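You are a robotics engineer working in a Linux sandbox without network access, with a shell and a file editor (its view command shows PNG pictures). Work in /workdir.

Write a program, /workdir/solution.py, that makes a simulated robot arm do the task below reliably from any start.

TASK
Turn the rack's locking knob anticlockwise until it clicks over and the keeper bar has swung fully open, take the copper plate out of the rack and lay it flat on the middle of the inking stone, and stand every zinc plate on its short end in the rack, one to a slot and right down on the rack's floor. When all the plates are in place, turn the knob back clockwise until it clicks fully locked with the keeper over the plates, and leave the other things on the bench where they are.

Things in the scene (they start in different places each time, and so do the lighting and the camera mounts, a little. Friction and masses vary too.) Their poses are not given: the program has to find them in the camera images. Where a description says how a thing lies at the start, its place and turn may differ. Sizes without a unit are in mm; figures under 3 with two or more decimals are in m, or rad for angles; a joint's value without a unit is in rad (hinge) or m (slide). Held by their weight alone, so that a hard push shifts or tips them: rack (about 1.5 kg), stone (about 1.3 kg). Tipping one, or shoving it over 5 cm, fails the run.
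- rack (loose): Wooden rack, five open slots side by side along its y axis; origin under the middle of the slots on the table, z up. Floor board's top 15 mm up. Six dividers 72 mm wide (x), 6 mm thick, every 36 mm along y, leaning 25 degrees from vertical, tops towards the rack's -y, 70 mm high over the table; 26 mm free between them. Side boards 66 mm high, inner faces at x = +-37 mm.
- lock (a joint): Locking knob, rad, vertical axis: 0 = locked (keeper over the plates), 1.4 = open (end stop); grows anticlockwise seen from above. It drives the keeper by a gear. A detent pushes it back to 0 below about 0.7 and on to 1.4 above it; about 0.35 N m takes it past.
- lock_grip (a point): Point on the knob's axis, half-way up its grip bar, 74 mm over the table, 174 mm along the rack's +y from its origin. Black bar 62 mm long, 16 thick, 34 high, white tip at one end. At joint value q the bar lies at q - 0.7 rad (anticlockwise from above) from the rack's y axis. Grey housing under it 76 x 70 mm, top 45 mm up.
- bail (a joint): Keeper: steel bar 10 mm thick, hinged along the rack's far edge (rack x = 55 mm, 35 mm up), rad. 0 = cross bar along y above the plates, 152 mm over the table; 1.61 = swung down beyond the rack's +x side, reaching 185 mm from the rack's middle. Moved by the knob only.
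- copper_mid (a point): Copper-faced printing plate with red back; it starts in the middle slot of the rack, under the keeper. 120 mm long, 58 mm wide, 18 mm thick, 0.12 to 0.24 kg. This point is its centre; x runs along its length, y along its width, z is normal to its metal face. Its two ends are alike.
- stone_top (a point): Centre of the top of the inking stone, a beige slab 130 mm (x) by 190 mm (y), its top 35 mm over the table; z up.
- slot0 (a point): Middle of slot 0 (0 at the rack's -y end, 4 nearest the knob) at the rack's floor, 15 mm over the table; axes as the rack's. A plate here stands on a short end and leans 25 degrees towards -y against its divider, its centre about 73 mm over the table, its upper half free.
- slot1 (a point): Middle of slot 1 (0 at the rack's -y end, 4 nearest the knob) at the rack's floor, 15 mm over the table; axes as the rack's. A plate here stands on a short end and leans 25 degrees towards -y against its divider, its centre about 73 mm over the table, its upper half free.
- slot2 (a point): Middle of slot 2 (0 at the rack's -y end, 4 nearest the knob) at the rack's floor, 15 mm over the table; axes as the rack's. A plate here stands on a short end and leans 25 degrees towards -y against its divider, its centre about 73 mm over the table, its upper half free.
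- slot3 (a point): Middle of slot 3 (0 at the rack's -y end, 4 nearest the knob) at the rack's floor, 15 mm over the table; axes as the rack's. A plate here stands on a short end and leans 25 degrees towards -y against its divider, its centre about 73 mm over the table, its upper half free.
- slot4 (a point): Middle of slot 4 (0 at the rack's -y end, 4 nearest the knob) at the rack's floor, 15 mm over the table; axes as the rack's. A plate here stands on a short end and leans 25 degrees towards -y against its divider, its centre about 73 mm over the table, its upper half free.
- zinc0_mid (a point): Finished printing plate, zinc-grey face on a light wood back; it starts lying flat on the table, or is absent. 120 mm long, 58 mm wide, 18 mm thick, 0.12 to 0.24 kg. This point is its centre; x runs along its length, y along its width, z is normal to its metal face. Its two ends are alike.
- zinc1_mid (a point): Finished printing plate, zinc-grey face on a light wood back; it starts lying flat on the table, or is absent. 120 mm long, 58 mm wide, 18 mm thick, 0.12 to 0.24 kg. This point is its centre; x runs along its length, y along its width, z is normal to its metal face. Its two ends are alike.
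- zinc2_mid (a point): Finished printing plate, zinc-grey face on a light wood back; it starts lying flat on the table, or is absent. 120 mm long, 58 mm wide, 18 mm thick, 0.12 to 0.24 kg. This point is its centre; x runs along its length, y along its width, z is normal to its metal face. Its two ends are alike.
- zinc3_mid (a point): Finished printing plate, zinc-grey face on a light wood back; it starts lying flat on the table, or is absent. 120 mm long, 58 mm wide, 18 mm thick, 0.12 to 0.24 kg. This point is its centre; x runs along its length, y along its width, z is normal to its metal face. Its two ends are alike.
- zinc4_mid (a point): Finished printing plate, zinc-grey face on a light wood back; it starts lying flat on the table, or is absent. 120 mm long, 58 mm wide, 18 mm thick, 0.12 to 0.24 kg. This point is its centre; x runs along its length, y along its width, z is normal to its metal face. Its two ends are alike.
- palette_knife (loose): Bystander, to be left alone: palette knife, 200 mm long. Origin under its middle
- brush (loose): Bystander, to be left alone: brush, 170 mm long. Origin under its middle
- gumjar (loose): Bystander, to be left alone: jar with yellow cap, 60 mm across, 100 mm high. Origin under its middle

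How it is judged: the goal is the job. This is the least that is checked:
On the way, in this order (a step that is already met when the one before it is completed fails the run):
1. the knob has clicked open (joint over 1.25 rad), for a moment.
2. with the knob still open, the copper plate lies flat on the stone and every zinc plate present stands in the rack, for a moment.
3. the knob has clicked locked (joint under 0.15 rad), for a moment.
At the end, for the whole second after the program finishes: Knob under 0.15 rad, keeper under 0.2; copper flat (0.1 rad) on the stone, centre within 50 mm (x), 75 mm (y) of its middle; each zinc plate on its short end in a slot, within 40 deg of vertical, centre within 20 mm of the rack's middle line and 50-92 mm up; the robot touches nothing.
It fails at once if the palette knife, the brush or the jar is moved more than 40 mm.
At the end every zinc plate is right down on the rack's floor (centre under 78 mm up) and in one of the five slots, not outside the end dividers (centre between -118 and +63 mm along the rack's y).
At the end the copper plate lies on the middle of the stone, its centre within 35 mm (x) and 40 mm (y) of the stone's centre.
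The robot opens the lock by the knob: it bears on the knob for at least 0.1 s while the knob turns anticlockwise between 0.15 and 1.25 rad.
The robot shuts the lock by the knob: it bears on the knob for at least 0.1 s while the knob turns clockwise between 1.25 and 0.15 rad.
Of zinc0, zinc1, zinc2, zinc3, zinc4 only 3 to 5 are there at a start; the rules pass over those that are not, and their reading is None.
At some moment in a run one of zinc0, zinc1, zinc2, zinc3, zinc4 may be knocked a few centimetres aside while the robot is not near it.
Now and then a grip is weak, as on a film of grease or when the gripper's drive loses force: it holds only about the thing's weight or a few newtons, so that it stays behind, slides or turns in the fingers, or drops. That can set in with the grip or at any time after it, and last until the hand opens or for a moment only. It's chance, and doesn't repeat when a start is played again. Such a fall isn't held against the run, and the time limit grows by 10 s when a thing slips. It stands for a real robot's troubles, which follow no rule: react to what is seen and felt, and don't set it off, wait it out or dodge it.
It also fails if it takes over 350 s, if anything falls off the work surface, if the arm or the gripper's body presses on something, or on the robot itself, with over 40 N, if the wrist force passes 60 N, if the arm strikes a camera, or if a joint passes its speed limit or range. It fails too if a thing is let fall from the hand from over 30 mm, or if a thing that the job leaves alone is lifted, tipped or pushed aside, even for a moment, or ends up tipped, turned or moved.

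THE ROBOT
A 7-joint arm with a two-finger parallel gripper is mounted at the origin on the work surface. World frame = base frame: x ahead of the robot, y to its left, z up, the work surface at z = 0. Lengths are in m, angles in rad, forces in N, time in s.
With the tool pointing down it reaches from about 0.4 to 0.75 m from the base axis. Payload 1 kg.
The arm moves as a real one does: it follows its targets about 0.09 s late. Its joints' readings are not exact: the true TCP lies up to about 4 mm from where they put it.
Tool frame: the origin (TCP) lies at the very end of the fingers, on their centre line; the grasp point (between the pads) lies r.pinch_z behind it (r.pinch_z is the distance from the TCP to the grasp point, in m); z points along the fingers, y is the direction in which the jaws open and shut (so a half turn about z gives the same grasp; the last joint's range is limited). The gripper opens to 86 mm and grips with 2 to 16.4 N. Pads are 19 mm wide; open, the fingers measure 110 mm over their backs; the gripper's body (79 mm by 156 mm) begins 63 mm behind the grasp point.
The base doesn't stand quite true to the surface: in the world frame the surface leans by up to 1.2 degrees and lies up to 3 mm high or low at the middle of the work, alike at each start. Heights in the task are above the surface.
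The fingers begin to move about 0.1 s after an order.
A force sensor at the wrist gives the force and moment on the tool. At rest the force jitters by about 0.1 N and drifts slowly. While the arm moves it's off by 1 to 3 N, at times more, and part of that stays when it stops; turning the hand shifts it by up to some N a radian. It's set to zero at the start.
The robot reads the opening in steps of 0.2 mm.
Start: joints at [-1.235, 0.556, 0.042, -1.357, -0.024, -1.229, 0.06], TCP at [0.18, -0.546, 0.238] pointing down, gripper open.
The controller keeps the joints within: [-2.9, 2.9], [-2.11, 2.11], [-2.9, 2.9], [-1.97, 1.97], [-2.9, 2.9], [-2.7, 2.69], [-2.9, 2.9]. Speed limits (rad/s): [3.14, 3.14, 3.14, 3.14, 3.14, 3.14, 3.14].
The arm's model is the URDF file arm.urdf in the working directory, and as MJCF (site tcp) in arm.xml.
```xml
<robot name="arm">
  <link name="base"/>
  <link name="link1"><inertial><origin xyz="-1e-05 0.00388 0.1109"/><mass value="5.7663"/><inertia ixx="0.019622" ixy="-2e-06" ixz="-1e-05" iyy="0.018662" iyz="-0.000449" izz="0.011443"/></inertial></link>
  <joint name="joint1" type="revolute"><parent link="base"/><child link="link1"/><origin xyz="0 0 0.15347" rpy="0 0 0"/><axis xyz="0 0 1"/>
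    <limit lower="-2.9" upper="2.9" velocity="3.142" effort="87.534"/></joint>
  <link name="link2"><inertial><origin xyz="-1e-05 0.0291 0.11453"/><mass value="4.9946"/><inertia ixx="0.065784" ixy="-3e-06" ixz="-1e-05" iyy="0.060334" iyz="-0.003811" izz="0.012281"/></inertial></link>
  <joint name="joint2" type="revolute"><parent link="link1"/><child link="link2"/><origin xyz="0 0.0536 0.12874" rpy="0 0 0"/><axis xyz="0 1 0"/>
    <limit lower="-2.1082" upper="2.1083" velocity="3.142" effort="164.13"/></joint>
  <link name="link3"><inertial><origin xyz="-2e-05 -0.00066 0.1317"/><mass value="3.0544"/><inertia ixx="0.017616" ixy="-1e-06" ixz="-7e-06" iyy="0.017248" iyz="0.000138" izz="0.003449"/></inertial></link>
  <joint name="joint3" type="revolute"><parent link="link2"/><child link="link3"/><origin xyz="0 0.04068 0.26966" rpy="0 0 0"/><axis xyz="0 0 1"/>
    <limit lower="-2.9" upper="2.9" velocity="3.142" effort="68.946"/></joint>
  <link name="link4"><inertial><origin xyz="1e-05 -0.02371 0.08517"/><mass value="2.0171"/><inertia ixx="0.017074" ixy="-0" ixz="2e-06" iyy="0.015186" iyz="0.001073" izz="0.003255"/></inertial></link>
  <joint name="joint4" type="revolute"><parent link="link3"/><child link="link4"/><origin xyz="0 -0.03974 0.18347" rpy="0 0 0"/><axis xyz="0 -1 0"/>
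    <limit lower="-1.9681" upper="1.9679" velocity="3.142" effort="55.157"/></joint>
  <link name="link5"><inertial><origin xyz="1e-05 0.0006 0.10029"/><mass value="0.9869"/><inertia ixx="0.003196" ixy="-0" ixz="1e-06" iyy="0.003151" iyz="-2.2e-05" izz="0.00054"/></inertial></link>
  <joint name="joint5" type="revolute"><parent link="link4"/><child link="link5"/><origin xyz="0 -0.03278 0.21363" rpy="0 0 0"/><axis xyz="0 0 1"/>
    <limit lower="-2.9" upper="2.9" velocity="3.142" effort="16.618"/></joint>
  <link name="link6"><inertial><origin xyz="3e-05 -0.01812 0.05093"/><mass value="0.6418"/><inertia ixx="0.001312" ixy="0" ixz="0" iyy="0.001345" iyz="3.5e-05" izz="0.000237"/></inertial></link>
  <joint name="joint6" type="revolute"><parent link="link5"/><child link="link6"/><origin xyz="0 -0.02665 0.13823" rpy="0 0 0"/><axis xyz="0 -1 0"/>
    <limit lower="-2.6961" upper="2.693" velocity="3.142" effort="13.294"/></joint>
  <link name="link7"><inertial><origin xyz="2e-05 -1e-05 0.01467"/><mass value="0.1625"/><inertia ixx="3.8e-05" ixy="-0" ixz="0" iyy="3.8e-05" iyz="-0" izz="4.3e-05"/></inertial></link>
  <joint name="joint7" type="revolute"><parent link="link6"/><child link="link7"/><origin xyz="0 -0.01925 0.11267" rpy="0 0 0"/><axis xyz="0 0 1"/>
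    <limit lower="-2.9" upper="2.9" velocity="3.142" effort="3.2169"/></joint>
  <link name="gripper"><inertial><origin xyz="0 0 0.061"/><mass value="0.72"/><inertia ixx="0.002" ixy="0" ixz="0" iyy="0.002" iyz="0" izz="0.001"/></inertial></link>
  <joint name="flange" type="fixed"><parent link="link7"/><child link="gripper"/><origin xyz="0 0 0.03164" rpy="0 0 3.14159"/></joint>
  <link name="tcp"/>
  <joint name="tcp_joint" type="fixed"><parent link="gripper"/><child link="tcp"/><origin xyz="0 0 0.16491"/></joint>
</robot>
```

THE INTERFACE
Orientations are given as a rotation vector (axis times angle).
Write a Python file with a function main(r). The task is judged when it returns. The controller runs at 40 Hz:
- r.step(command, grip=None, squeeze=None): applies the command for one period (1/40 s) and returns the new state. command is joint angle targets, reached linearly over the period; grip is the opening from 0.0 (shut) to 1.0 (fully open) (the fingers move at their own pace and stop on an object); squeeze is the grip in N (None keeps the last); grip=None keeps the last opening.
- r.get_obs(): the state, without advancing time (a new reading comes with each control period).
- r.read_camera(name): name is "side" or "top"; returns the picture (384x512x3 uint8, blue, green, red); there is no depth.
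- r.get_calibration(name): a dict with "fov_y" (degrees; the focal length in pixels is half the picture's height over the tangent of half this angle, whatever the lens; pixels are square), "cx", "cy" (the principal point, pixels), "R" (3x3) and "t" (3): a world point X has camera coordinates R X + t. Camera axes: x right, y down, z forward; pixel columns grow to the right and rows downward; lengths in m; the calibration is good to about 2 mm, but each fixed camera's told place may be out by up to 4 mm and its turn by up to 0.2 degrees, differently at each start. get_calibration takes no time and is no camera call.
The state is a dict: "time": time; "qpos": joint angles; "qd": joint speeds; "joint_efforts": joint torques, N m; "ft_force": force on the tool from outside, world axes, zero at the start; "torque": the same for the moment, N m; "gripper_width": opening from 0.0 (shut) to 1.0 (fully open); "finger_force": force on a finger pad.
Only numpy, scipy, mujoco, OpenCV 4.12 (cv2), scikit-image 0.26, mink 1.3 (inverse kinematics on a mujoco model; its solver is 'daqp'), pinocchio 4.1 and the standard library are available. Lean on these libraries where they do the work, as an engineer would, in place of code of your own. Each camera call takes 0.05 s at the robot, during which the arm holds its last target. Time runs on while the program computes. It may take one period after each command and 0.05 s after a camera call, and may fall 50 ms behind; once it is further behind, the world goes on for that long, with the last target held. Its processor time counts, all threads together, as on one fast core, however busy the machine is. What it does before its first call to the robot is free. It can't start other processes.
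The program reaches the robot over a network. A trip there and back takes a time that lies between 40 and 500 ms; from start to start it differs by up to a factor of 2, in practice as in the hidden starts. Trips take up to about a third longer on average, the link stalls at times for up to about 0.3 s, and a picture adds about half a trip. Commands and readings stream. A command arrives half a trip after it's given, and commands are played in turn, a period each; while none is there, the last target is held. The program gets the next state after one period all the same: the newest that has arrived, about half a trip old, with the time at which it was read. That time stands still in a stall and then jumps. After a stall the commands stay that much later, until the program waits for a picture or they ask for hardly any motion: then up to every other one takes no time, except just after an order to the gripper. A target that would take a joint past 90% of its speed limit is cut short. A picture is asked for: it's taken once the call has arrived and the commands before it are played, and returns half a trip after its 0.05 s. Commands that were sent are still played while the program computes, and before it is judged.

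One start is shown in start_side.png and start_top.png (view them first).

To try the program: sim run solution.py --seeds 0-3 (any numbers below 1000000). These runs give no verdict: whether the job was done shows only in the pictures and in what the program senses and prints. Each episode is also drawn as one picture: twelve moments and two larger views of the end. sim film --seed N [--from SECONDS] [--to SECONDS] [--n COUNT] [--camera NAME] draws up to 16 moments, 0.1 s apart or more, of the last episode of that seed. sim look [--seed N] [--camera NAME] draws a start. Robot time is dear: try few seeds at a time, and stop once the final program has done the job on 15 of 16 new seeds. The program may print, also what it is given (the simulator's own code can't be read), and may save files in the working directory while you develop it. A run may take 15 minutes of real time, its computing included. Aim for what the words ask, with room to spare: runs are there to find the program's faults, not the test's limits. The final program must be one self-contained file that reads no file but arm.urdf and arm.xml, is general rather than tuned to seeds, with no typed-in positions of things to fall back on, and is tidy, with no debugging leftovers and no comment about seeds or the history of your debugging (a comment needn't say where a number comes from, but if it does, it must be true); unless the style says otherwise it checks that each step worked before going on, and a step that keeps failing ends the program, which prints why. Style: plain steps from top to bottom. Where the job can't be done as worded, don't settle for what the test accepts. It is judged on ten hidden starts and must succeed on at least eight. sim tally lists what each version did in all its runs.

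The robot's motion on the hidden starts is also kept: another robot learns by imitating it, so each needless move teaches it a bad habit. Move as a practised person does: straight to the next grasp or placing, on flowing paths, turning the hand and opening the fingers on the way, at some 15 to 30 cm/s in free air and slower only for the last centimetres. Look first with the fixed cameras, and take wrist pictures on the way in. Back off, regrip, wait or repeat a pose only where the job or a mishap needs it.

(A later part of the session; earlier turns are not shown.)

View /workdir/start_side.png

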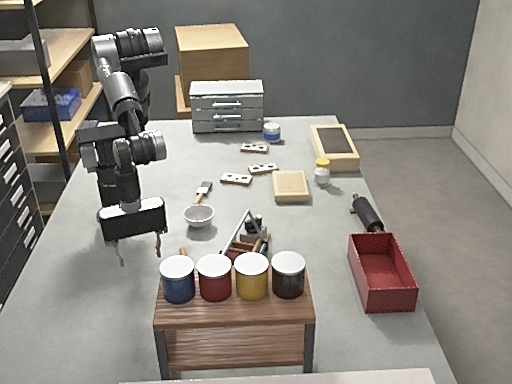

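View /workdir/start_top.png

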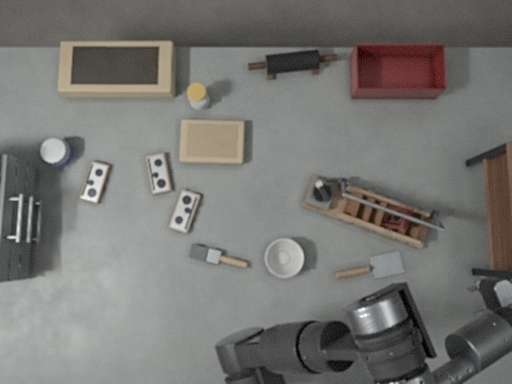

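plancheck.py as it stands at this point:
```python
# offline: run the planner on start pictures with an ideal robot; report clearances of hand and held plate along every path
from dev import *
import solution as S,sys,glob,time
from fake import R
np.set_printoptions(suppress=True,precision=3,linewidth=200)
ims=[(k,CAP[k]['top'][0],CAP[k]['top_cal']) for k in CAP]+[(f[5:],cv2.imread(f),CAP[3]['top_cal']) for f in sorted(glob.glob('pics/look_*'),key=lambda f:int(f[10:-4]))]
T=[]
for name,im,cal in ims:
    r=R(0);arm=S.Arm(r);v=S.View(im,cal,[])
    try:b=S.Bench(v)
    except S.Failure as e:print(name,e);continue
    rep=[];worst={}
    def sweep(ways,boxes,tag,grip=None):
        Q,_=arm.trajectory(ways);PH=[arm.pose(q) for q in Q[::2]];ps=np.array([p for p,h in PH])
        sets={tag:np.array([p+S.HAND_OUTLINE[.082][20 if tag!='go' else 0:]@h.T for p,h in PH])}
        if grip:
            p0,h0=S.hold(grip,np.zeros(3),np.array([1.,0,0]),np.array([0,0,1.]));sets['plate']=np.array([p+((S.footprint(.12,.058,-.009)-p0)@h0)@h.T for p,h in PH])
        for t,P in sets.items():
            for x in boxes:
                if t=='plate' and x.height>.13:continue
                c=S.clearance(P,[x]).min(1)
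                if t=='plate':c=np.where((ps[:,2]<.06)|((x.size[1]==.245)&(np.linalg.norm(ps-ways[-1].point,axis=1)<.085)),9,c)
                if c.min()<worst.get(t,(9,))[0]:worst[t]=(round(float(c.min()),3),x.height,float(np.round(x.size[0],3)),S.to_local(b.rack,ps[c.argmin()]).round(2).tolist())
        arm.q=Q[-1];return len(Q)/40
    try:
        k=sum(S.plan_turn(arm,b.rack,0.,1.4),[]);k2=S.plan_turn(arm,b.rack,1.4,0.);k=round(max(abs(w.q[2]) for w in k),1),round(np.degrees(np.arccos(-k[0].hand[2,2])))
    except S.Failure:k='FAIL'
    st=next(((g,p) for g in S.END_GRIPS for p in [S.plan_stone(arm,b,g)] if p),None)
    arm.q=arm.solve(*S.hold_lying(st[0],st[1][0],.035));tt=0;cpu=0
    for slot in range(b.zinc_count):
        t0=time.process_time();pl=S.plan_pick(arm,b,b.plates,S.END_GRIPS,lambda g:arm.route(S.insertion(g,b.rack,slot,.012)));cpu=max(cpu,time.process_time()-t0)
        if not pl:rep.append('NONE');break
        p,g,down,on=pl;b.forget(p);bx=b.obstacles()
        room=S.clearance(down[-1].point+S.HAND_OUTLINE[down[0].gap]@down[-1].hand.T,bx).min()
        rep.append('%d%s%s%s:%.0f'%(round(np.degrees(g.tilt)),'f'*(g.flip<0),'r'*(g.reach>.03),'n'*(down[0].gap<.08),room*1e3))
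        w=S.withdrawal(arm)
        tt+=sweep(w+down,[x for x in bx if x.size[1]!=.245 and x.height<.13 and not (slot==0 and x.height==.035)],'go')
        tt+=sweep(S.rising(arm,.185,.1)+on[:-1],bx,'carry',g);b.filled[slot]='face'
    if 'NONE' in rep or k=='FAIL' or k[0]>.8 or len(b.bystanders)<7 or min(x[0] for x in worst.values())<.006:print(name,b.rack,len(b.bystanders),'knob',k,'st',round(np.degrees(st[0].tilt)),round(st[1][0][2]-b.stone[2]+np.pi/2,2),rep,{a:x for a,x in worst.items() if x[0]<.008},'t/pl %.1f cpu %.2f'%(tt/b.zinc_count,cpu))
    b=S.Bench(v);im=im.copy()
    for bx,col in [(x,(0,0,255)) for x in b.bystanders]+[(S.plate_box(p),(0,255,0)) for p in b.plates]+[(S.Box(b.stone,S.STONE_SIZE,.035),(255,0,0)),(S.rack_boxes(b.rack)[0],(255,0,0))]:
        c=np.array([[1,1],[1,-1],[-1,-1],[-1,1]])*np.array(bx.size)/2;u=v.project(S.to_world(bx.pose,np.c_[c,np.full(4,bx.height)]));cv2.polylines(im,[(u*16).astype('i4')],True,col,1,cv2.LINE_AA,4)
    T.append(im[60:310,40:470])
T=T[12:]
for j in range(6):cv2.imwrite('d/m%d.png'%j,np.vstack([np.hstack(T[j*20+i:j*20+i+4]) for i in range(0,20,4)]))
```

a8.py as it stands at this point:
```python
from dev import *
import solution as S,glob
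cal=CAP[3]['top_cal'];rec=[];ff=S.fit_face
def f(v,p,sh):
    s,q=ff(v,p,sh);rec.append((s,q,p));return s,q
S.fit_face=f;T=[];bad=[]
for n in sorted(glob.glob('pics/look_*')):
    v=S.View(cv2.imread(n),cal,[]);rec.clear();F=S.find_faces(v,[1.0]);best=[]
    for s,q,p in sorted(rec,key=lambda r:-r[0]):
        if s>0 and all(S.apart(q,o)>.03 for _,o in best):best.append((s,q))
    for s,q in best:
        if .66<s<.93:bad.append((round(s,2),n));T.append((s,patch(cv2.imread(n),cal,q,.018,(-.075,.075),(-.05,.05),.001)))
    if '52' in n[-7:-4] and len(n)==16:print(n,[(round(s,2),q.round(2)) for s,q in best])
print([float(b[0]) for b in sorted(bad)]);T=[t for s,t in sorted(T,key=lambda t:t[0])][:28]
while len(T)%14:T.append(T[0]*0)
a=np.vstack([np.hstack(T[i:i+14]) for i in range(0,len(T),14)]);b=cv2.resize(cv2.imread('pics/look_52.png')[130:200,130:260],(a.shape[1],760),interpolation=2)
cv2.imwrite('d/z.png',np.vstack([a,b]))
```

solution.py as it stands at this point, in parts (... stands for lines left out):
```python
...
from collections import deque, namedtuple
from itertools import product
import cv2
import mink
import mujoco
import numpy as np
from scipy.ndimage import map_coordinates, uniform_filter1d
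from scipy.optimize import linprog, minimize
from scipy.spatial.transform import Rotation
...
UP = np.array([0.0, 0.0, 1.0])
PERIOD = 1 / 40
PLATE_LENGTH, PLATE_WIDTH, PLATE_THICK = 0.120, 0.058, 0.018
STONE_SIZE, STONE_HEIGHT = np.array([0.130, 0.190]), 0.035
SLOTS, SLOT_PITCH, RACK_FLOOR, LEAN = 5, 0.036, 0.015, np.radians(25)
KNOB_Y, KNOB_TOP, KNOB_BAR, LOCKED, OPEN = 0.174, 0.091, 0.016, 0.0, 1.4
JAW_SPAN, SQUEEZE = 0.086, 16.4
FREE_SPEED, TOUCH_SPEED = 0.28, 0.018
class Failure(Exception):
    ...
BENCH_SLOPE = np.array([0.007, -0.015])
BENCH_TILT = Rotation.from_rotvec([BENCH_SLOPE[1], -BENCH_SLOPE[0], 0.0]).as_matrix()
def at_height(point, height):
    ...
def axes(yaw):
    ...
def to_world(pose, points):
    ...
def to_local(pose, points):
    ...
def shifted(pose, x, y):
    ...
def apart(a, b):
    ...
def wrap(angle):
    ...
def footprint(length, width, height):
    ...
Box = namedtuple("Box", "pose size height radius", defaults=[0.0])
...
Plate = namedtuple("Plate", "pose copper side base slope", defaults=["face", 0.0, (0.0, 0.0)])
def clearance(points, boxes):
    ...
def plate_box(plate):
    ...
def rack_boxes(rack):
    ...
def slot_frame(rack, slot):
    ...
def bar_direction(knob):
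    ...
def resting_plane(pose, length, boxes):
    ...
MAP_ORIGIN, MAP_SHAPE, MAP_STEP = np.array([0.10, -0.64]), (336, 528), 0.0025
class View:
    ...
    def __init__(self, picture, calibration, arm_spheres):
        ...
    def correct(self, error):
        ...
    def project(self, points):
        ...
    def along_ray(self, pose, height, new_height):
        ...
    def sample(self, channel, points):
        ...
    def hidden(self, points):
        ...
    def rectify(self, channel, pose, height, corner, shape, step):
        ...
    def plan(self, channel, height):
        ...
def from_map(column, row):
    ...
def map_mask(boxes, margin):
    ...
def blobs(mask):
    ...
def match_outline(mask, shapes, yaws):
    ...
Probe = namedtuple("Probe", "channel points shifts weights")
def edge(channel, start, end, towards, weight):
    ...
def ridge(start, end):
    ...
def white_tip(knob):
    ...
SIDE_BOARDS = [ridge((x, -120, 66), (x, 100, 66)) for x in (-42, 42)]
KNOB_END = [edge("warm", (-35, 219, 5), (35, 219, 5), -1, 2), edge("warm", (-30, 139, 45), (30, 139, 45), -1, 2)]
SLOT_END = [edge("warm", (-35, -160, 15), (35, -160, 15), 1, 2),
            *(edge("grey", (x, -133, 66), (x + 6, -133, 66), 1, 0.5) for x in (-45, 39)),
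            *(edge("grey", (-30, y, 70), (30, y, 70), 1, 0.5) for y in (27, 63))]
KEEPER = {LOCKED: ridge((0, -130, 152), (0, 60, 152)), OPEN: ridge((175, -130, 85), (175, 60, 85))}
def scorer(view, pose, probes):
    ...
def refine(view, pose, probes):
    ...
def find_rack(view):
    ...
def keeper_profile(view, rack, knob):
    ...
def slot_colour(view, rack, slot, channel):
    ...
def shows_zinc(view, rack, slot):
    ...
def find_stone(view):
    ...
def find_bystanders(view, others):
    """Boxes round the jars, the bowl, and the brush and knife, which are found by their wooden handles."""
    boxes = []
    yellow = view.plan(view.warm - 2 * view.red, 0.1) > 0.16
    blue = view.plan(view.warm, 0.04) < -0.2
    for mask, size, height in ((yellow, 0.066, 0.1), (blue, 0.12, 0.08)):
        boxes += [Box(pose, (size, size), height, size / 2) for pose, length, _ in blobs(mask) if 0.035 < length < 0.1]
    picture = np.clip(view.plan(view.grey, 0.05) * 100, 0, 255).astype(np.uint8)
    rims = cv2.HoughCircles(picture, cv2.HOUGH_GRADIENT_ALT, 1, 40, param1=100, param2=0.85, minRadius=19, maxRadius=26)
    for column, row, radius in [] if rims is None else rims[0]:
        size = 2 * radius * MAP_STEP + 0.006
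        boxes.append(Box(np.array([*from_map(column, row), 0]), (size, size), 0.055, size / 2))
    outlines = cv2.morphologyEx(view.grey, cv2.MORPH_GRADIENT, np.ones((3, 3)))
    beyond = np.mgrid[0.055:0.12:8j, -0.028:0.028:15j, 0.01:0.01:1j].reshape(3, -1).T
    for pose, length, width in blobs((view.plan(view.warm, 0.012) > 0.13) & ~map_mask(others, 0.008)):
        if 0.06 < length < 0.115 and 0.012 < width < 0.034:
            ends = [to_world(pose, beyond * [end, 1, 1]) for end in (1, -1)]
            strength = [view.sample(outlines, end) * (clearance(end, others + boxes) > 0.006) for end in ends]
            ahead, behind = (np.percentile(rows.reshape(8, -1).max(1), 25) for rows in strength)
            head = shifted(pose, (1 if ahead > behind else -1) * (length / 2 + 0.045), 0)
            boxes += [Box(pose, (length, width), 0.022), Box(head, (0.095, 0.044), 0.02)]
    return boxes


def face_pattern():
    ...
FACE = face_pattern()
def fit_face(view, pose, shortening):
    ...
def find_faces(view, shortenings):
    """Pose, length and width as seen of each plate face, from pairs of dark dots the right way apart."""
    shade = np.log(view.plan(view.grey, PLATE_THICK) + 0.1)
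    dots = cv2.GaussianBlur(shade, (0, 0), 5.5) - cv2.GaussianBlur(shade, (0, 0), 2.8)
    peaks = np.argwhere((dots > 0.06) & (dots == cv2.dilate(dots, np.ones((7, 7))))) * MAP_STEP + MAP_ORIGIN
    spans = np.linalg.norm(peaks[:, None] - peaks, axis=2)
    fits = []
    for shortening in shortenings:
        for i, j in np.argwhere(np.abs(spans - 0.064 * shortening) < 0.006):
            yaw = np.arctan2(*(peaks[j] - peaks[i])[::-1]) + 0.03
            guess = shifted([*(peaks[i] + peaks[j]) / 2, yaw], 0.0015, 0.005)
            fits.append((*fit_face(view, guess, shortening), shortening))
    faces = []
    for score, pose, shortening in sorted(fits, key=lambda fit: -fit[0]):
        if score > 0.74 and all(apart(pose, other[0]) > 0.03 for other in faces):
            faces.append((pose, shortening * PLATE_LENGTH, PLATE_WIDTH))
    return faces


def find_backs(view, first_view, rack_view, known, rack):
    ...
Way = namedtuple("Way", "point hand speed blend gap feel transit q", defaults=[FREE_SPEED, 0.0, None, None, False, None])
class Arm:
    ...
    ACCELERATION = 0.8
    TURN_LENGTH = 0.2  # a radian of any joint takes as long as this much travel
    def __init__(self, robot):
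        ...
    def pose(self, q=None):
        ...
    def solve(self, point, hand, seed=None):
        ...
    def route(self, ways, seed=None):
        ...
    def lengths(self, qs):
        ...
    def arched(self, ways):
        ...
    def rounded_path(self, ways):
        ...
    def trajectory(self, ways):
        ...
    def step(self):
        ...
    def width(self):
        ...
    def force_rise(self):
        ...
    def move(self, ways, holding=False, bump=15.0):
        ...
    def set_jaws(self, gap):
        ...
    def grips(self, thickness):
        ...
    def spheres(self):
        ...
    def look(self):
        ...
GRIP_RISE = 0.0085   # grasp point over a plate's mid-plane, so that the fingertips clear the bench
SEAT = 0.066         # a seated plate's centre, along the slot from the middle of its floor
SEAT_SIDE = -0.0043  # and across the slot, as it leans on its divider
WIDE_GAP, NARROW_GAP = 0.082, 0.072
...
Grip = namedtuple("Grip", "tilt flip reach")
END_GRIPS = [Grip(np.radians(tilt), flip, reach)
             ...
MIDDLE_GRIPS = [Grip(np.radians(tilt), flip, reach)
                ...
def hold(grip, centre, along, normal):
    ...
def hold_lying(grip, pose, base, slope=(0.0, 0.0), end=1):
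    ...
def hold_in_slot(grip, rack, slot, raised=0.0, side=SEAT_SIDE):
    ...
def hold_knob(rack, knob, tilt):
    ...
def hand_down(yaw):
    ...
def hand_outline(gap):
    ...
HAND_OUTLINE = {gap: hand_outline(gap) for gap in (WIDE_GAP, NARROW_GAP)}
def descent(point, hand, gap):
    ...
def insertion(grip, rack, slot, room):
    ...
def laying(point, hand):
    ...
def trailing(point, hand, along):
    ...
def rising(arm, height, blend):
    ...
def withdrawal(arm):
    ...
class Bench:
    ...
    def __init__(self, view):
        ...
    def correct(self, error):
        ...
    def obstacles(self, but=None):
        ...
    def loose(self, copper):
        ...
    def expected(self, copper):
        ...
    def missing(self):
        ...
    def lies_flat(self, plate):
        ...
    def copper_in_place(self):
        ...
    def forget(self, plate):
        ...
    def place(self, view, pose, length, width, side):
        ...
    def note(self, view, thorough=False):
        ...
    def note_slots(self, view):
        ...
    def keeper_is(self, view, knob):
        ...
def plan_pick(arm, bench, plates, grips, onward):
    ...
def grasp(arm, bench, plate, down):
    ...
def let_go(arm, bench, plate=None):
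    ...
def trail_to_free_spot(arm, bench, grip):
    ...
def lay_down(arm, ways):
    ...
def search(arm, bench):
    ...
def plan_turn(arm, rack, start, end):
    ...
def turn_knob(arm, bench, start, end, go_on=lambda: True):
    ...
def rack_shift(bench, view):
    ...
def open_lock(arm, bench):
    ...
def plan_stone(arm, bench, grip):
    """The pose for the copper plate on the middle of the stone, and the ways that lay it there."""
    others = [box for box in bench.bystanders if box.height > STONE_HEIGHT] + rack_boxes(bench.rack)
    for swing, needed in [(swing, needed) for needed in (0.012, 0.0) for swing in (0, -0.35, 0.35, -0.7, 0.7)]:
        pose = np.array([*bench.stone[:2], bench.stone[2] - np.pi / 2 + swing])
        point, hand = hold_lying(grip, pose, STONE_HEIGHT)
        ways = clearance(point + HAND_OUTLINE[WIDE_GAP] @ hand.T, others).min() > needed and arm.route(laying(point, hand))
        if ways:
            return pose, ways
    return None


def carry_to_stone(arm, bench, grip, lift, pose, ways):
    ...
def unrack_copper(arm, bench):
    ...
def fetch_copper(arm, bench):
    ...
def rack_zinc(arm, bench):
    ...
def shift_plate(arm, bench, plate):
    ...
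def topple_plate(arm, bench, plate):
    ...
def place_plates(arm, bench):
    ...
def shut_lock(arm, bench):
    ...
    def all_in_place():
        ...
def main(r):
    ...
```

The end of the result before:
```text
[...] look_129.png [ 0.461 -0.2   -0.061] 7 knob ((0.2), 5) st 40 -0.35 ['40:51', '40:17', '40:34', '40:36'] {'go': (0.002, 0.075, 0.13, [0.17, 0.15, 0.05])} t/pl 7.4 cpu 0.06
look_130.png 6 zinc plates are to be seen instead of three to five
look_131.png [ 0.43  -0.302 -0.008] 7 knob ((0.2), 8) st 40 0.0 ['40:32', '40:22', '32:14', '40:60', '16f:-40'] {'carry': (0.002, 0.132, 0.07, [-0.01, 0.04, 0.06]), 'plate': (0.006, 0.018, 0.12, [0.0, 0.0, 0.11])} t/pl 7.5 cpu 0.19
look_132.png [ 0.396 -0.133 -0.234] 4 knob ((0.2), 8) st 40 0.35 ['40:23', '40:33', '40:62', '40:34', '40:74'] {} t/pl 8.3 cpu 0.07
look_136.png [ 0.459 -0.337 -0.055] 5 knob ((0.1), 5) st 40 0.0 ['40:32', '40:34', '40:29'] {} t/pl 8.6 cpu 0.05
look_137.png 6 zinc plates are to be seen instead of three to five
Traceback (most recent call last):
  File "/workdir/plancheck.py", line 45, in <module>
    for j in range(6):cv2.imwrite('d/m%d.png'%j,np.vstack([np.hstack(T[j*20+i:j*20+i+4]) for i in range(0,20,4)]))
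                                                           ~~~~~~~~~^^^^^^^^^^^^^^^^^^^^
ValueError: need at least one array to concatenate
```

```bash
cd /workdir; python - <<'E'
exec(open('ed.py').read())
rep('''        if score > 0.74 and all(apart''','''        if score > 0.85 and all(apart''')
rep('''    for pose, length, width in blobs((view.plan(view.warm, 0.012) > 0.13) & ~map_mask(others, 0.008)):
''','''    warm = cv2.morphologyEx(view.plan(view.warm, 0.012), cv2.MORPH_TOPHAT, np.ones((15, 15))) * ~map_mask(others, 0.008)
    for pose, length, width in blobs(warm > np.maximum(0.11, 0.5 * cv2.dilate(warm, np.ones((7, 7))))):
''')
rep('''    for swing, needed in [(swing, needed) for needed in (0.012, 0.0) for swing in (0, -0.35, 0.35, -0.7, 0.7)]:''','''    for swing in (0, -0.35, 0.35, -0.7, 0.7):''')
rep('.min() > needed and','.min() > 0.018 and')
save()
s=open('plancheck.py').read().replace("range(6):cv2","range(len(T)//20):cv2");open('plancheck.py','w').write(s)
s=open('a8.py').read().replace("if .66<s<.93:","if .78<s<.93:");open('a8.py','w').write(s)
E
python a8.py|tail -1; python plancheck.py | sed 's/np.float64//g'; python -c "
import cv2;cv2.imwrite('d/z.png',cv2.imread('d/z.png')[:302])"
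```

View /workdir/d/z.png

View /workdir/d/m3.png

```text
[0.78, 0.79, 0.79, 0.79, 0.8, 0.8, 0.82, 0.82, 0.82, 0.86, 0.9, 0.92, 0.92, 0.92, 0.93, 0.93, 0.93, 0.93, 0.93, 0.93]
0 [ 0.41  -0.353  0.021] 11 knob ((0.3), 8) st 40 0.0 ['40:18', '40:67', '40:65'] {'plate': (0.002, 0.022, 0.062, [0.0, -0.07, 0.11])} t/pl 8.6 cpu 0.07
1 [ 0.437 -0.321  0.01 ] 11 knob ((0.1), 8) st 40 0.0 ['40:18', '40:32', '40:11'] {'plate': (0.002, 0.022, 0.07, [0.0, -0.04, 0.11])} t/pl 7.7 cpu 0.07
3 [ 0.427 -0.33  -0.113] 11 knob ((0.2), 5) st 40 0.0 ['40:47', '40:37', '24:21'] {'plate': (0.004, 0.02, 0.095, [0.0, -0.04, 0.11])} t/pl 8.2 cpu 0.07
5 [ 0.468 -0.385 -0.028] 13 knob ((0.0), 5) st 40 0.0 ['40:21', '40:62', '40:49', '40:21', '40:102'] {'plate': (0.002, 0.022, 0.06, [0.0, 0.0, 0.11])} t/pl 8.4 cpu 0.11
6 [ 0.552 -0.265  0.049] 11 knob ((0.0), 6) st 40 0.0 ['40:40', '40:42', '32:13', '40:13', '40:79'] {'plate': (0.004, 0.02, 0.095, [0.0, 0.04, 0.11])} t/pl 8.3 cpu 0.12
8 [ 0.406 -0.357 -0.034] 11 knob ((0.2), 8) st 40 0.0 ['40:27', '40:37', '40:54', '40:34', '40:17'] {'plate': (0.002, 0.022, 0.108, [0.0, -0.11, 0.11])} t/pl 8.1 cpu 0.07
9 [ 0.407 -0.31  -0.038] 13 knob ((0.3), 8) st 40 0.0 ['32:14', '40:59', '40:85', '40:11'] {'plate': (0.002, 0.022, 0.11, [0.0, -0.11, 0.11])} t/pl 8.3 cpu 0.07
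11 [ 0.527 -0.188 -0.16 ] 11 knob ((0.0), 5) st 40 0.0 ['40:45', '24:23', '24:11', '16:96', '40:17'] {'plate': (0.004, 0.02, 0.095, [0.0, 0.04, 0.11])} t/pl 7.0 cpu 0.10
look_21.png [ 0.569 -0.258 -0.18 ] 11 knob ((0.0), 5) st 40 0.0 ['40:25', '40:18', '40:70', '40:80', '40:38'] {'plate': (0.004, 0.02, 0.095, [0.0, 0.04, 0.11])} t/pl 7.8 cpu 0.08
look_24.png [ 0.482 -0.309 -0.136] 7 knob ((0.0), 5) st 40 0.0 ['40:22', '40:24', '40:66', '16:35', '32:1'] {'go': (0.001, 0.091, 0.064, [-0.04, 0.28, 0.04]), 'carry': (0.001, 0.091, 0.064, [-0.04, 0.28, 0.02])} t/pl 8.3 cpu 0.21
look_26.png [ 0.504 -0.182  0.061] 13 knob ((0.0), 6) st 40 0.0 ['40:30', '40:22', '24:11', '24:103'] {'plate': (0.002, 0.022, 0.098, [0.0, 0.0, 0.11])} t/pl 7.9 cpu 0.09
look_28.png [ 0.448 -0.354  0.013] 9 knob ((0.2), 5) st 40 0.0 ['40:17', '40:22', '40:105', '24:17', '40:17'] {'plate': (0.002, 0.022, 0.073, [0.0, -0.07, 0.11])} t/pl 8.5 cpu 0.09
look_29.png [ 0.417 -0.317 -0.058] 11 knob ((0.2), 8) st 40 0.0 ['40:34', '40:34', '40:43', '24:77', '56r:14'] {'plate': (0.002, 0.022, 0.09, [0.0, 0.0, 0.11])} t/pl 8.1 cpu 0.09
look_33.png [ 0.516 -0.244 -0.288] 9 knob ((0.0), 5) st 40 0.0 ['40:34', '40:17', '40:17', '40:23', '40:48'] {'plate': (0.004, 0.02, 0.095, [0.0, 0.04, 0.11])} t/pl 7.9 cpu 0.22
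look_34.png [ 0.529 -0.224  0.021] 13 knob ((0.0), 5) st 40 0.0 ['40:34', '40:15', '40:34', '40:22', '40:32'] {'plate': (0.004, 0.02, 0.095, [0.0, 0.04, 0.11])} t/pl 7.8 cpu 0.11
look_37.png [ 0.441 -0.37  -0.21 ] 11 knob ((0.0), 5) st 40 0.0 ['40:15', '40:32', '40:62', '40:33'] {'plate': (0.002, 0.022, 0.087, [0.0, 0.0, 0.11])} t/pl 8.3 cpu 0.08
look_42.png [ 0.445 -0.221 -0.113] 13 knob ((0.3), 5) st 40 0.0 ['40:33', '40:34', '40:26', '24:46'] {'plate': (0.002, 0.022, 0.088, [0.0, 0.0, 0.11])} t/pl 7.7 cpu 0.07
look_43.png [ 0.46  -0.341 -0.018] 11 knob ((0.1), 5) st 40 0.0 ['40:17', '24:46', '40:60', '40:17'] {'plate': (0.002, 0.022, 0.07, [0.0, 0.0, 0.11])} t/pl 8.7 cpu 0.07
Traceback (most recent call last):
  File "/workdir/plancheck.py", line 29, in <module>
    arm.q=arm.solve(*S.hold_lying(st[0],st[1][0],.035));tt=0;cpu=0
                                  ~~^^^
TypeError: 'NoneType' object is not subscriptable
```

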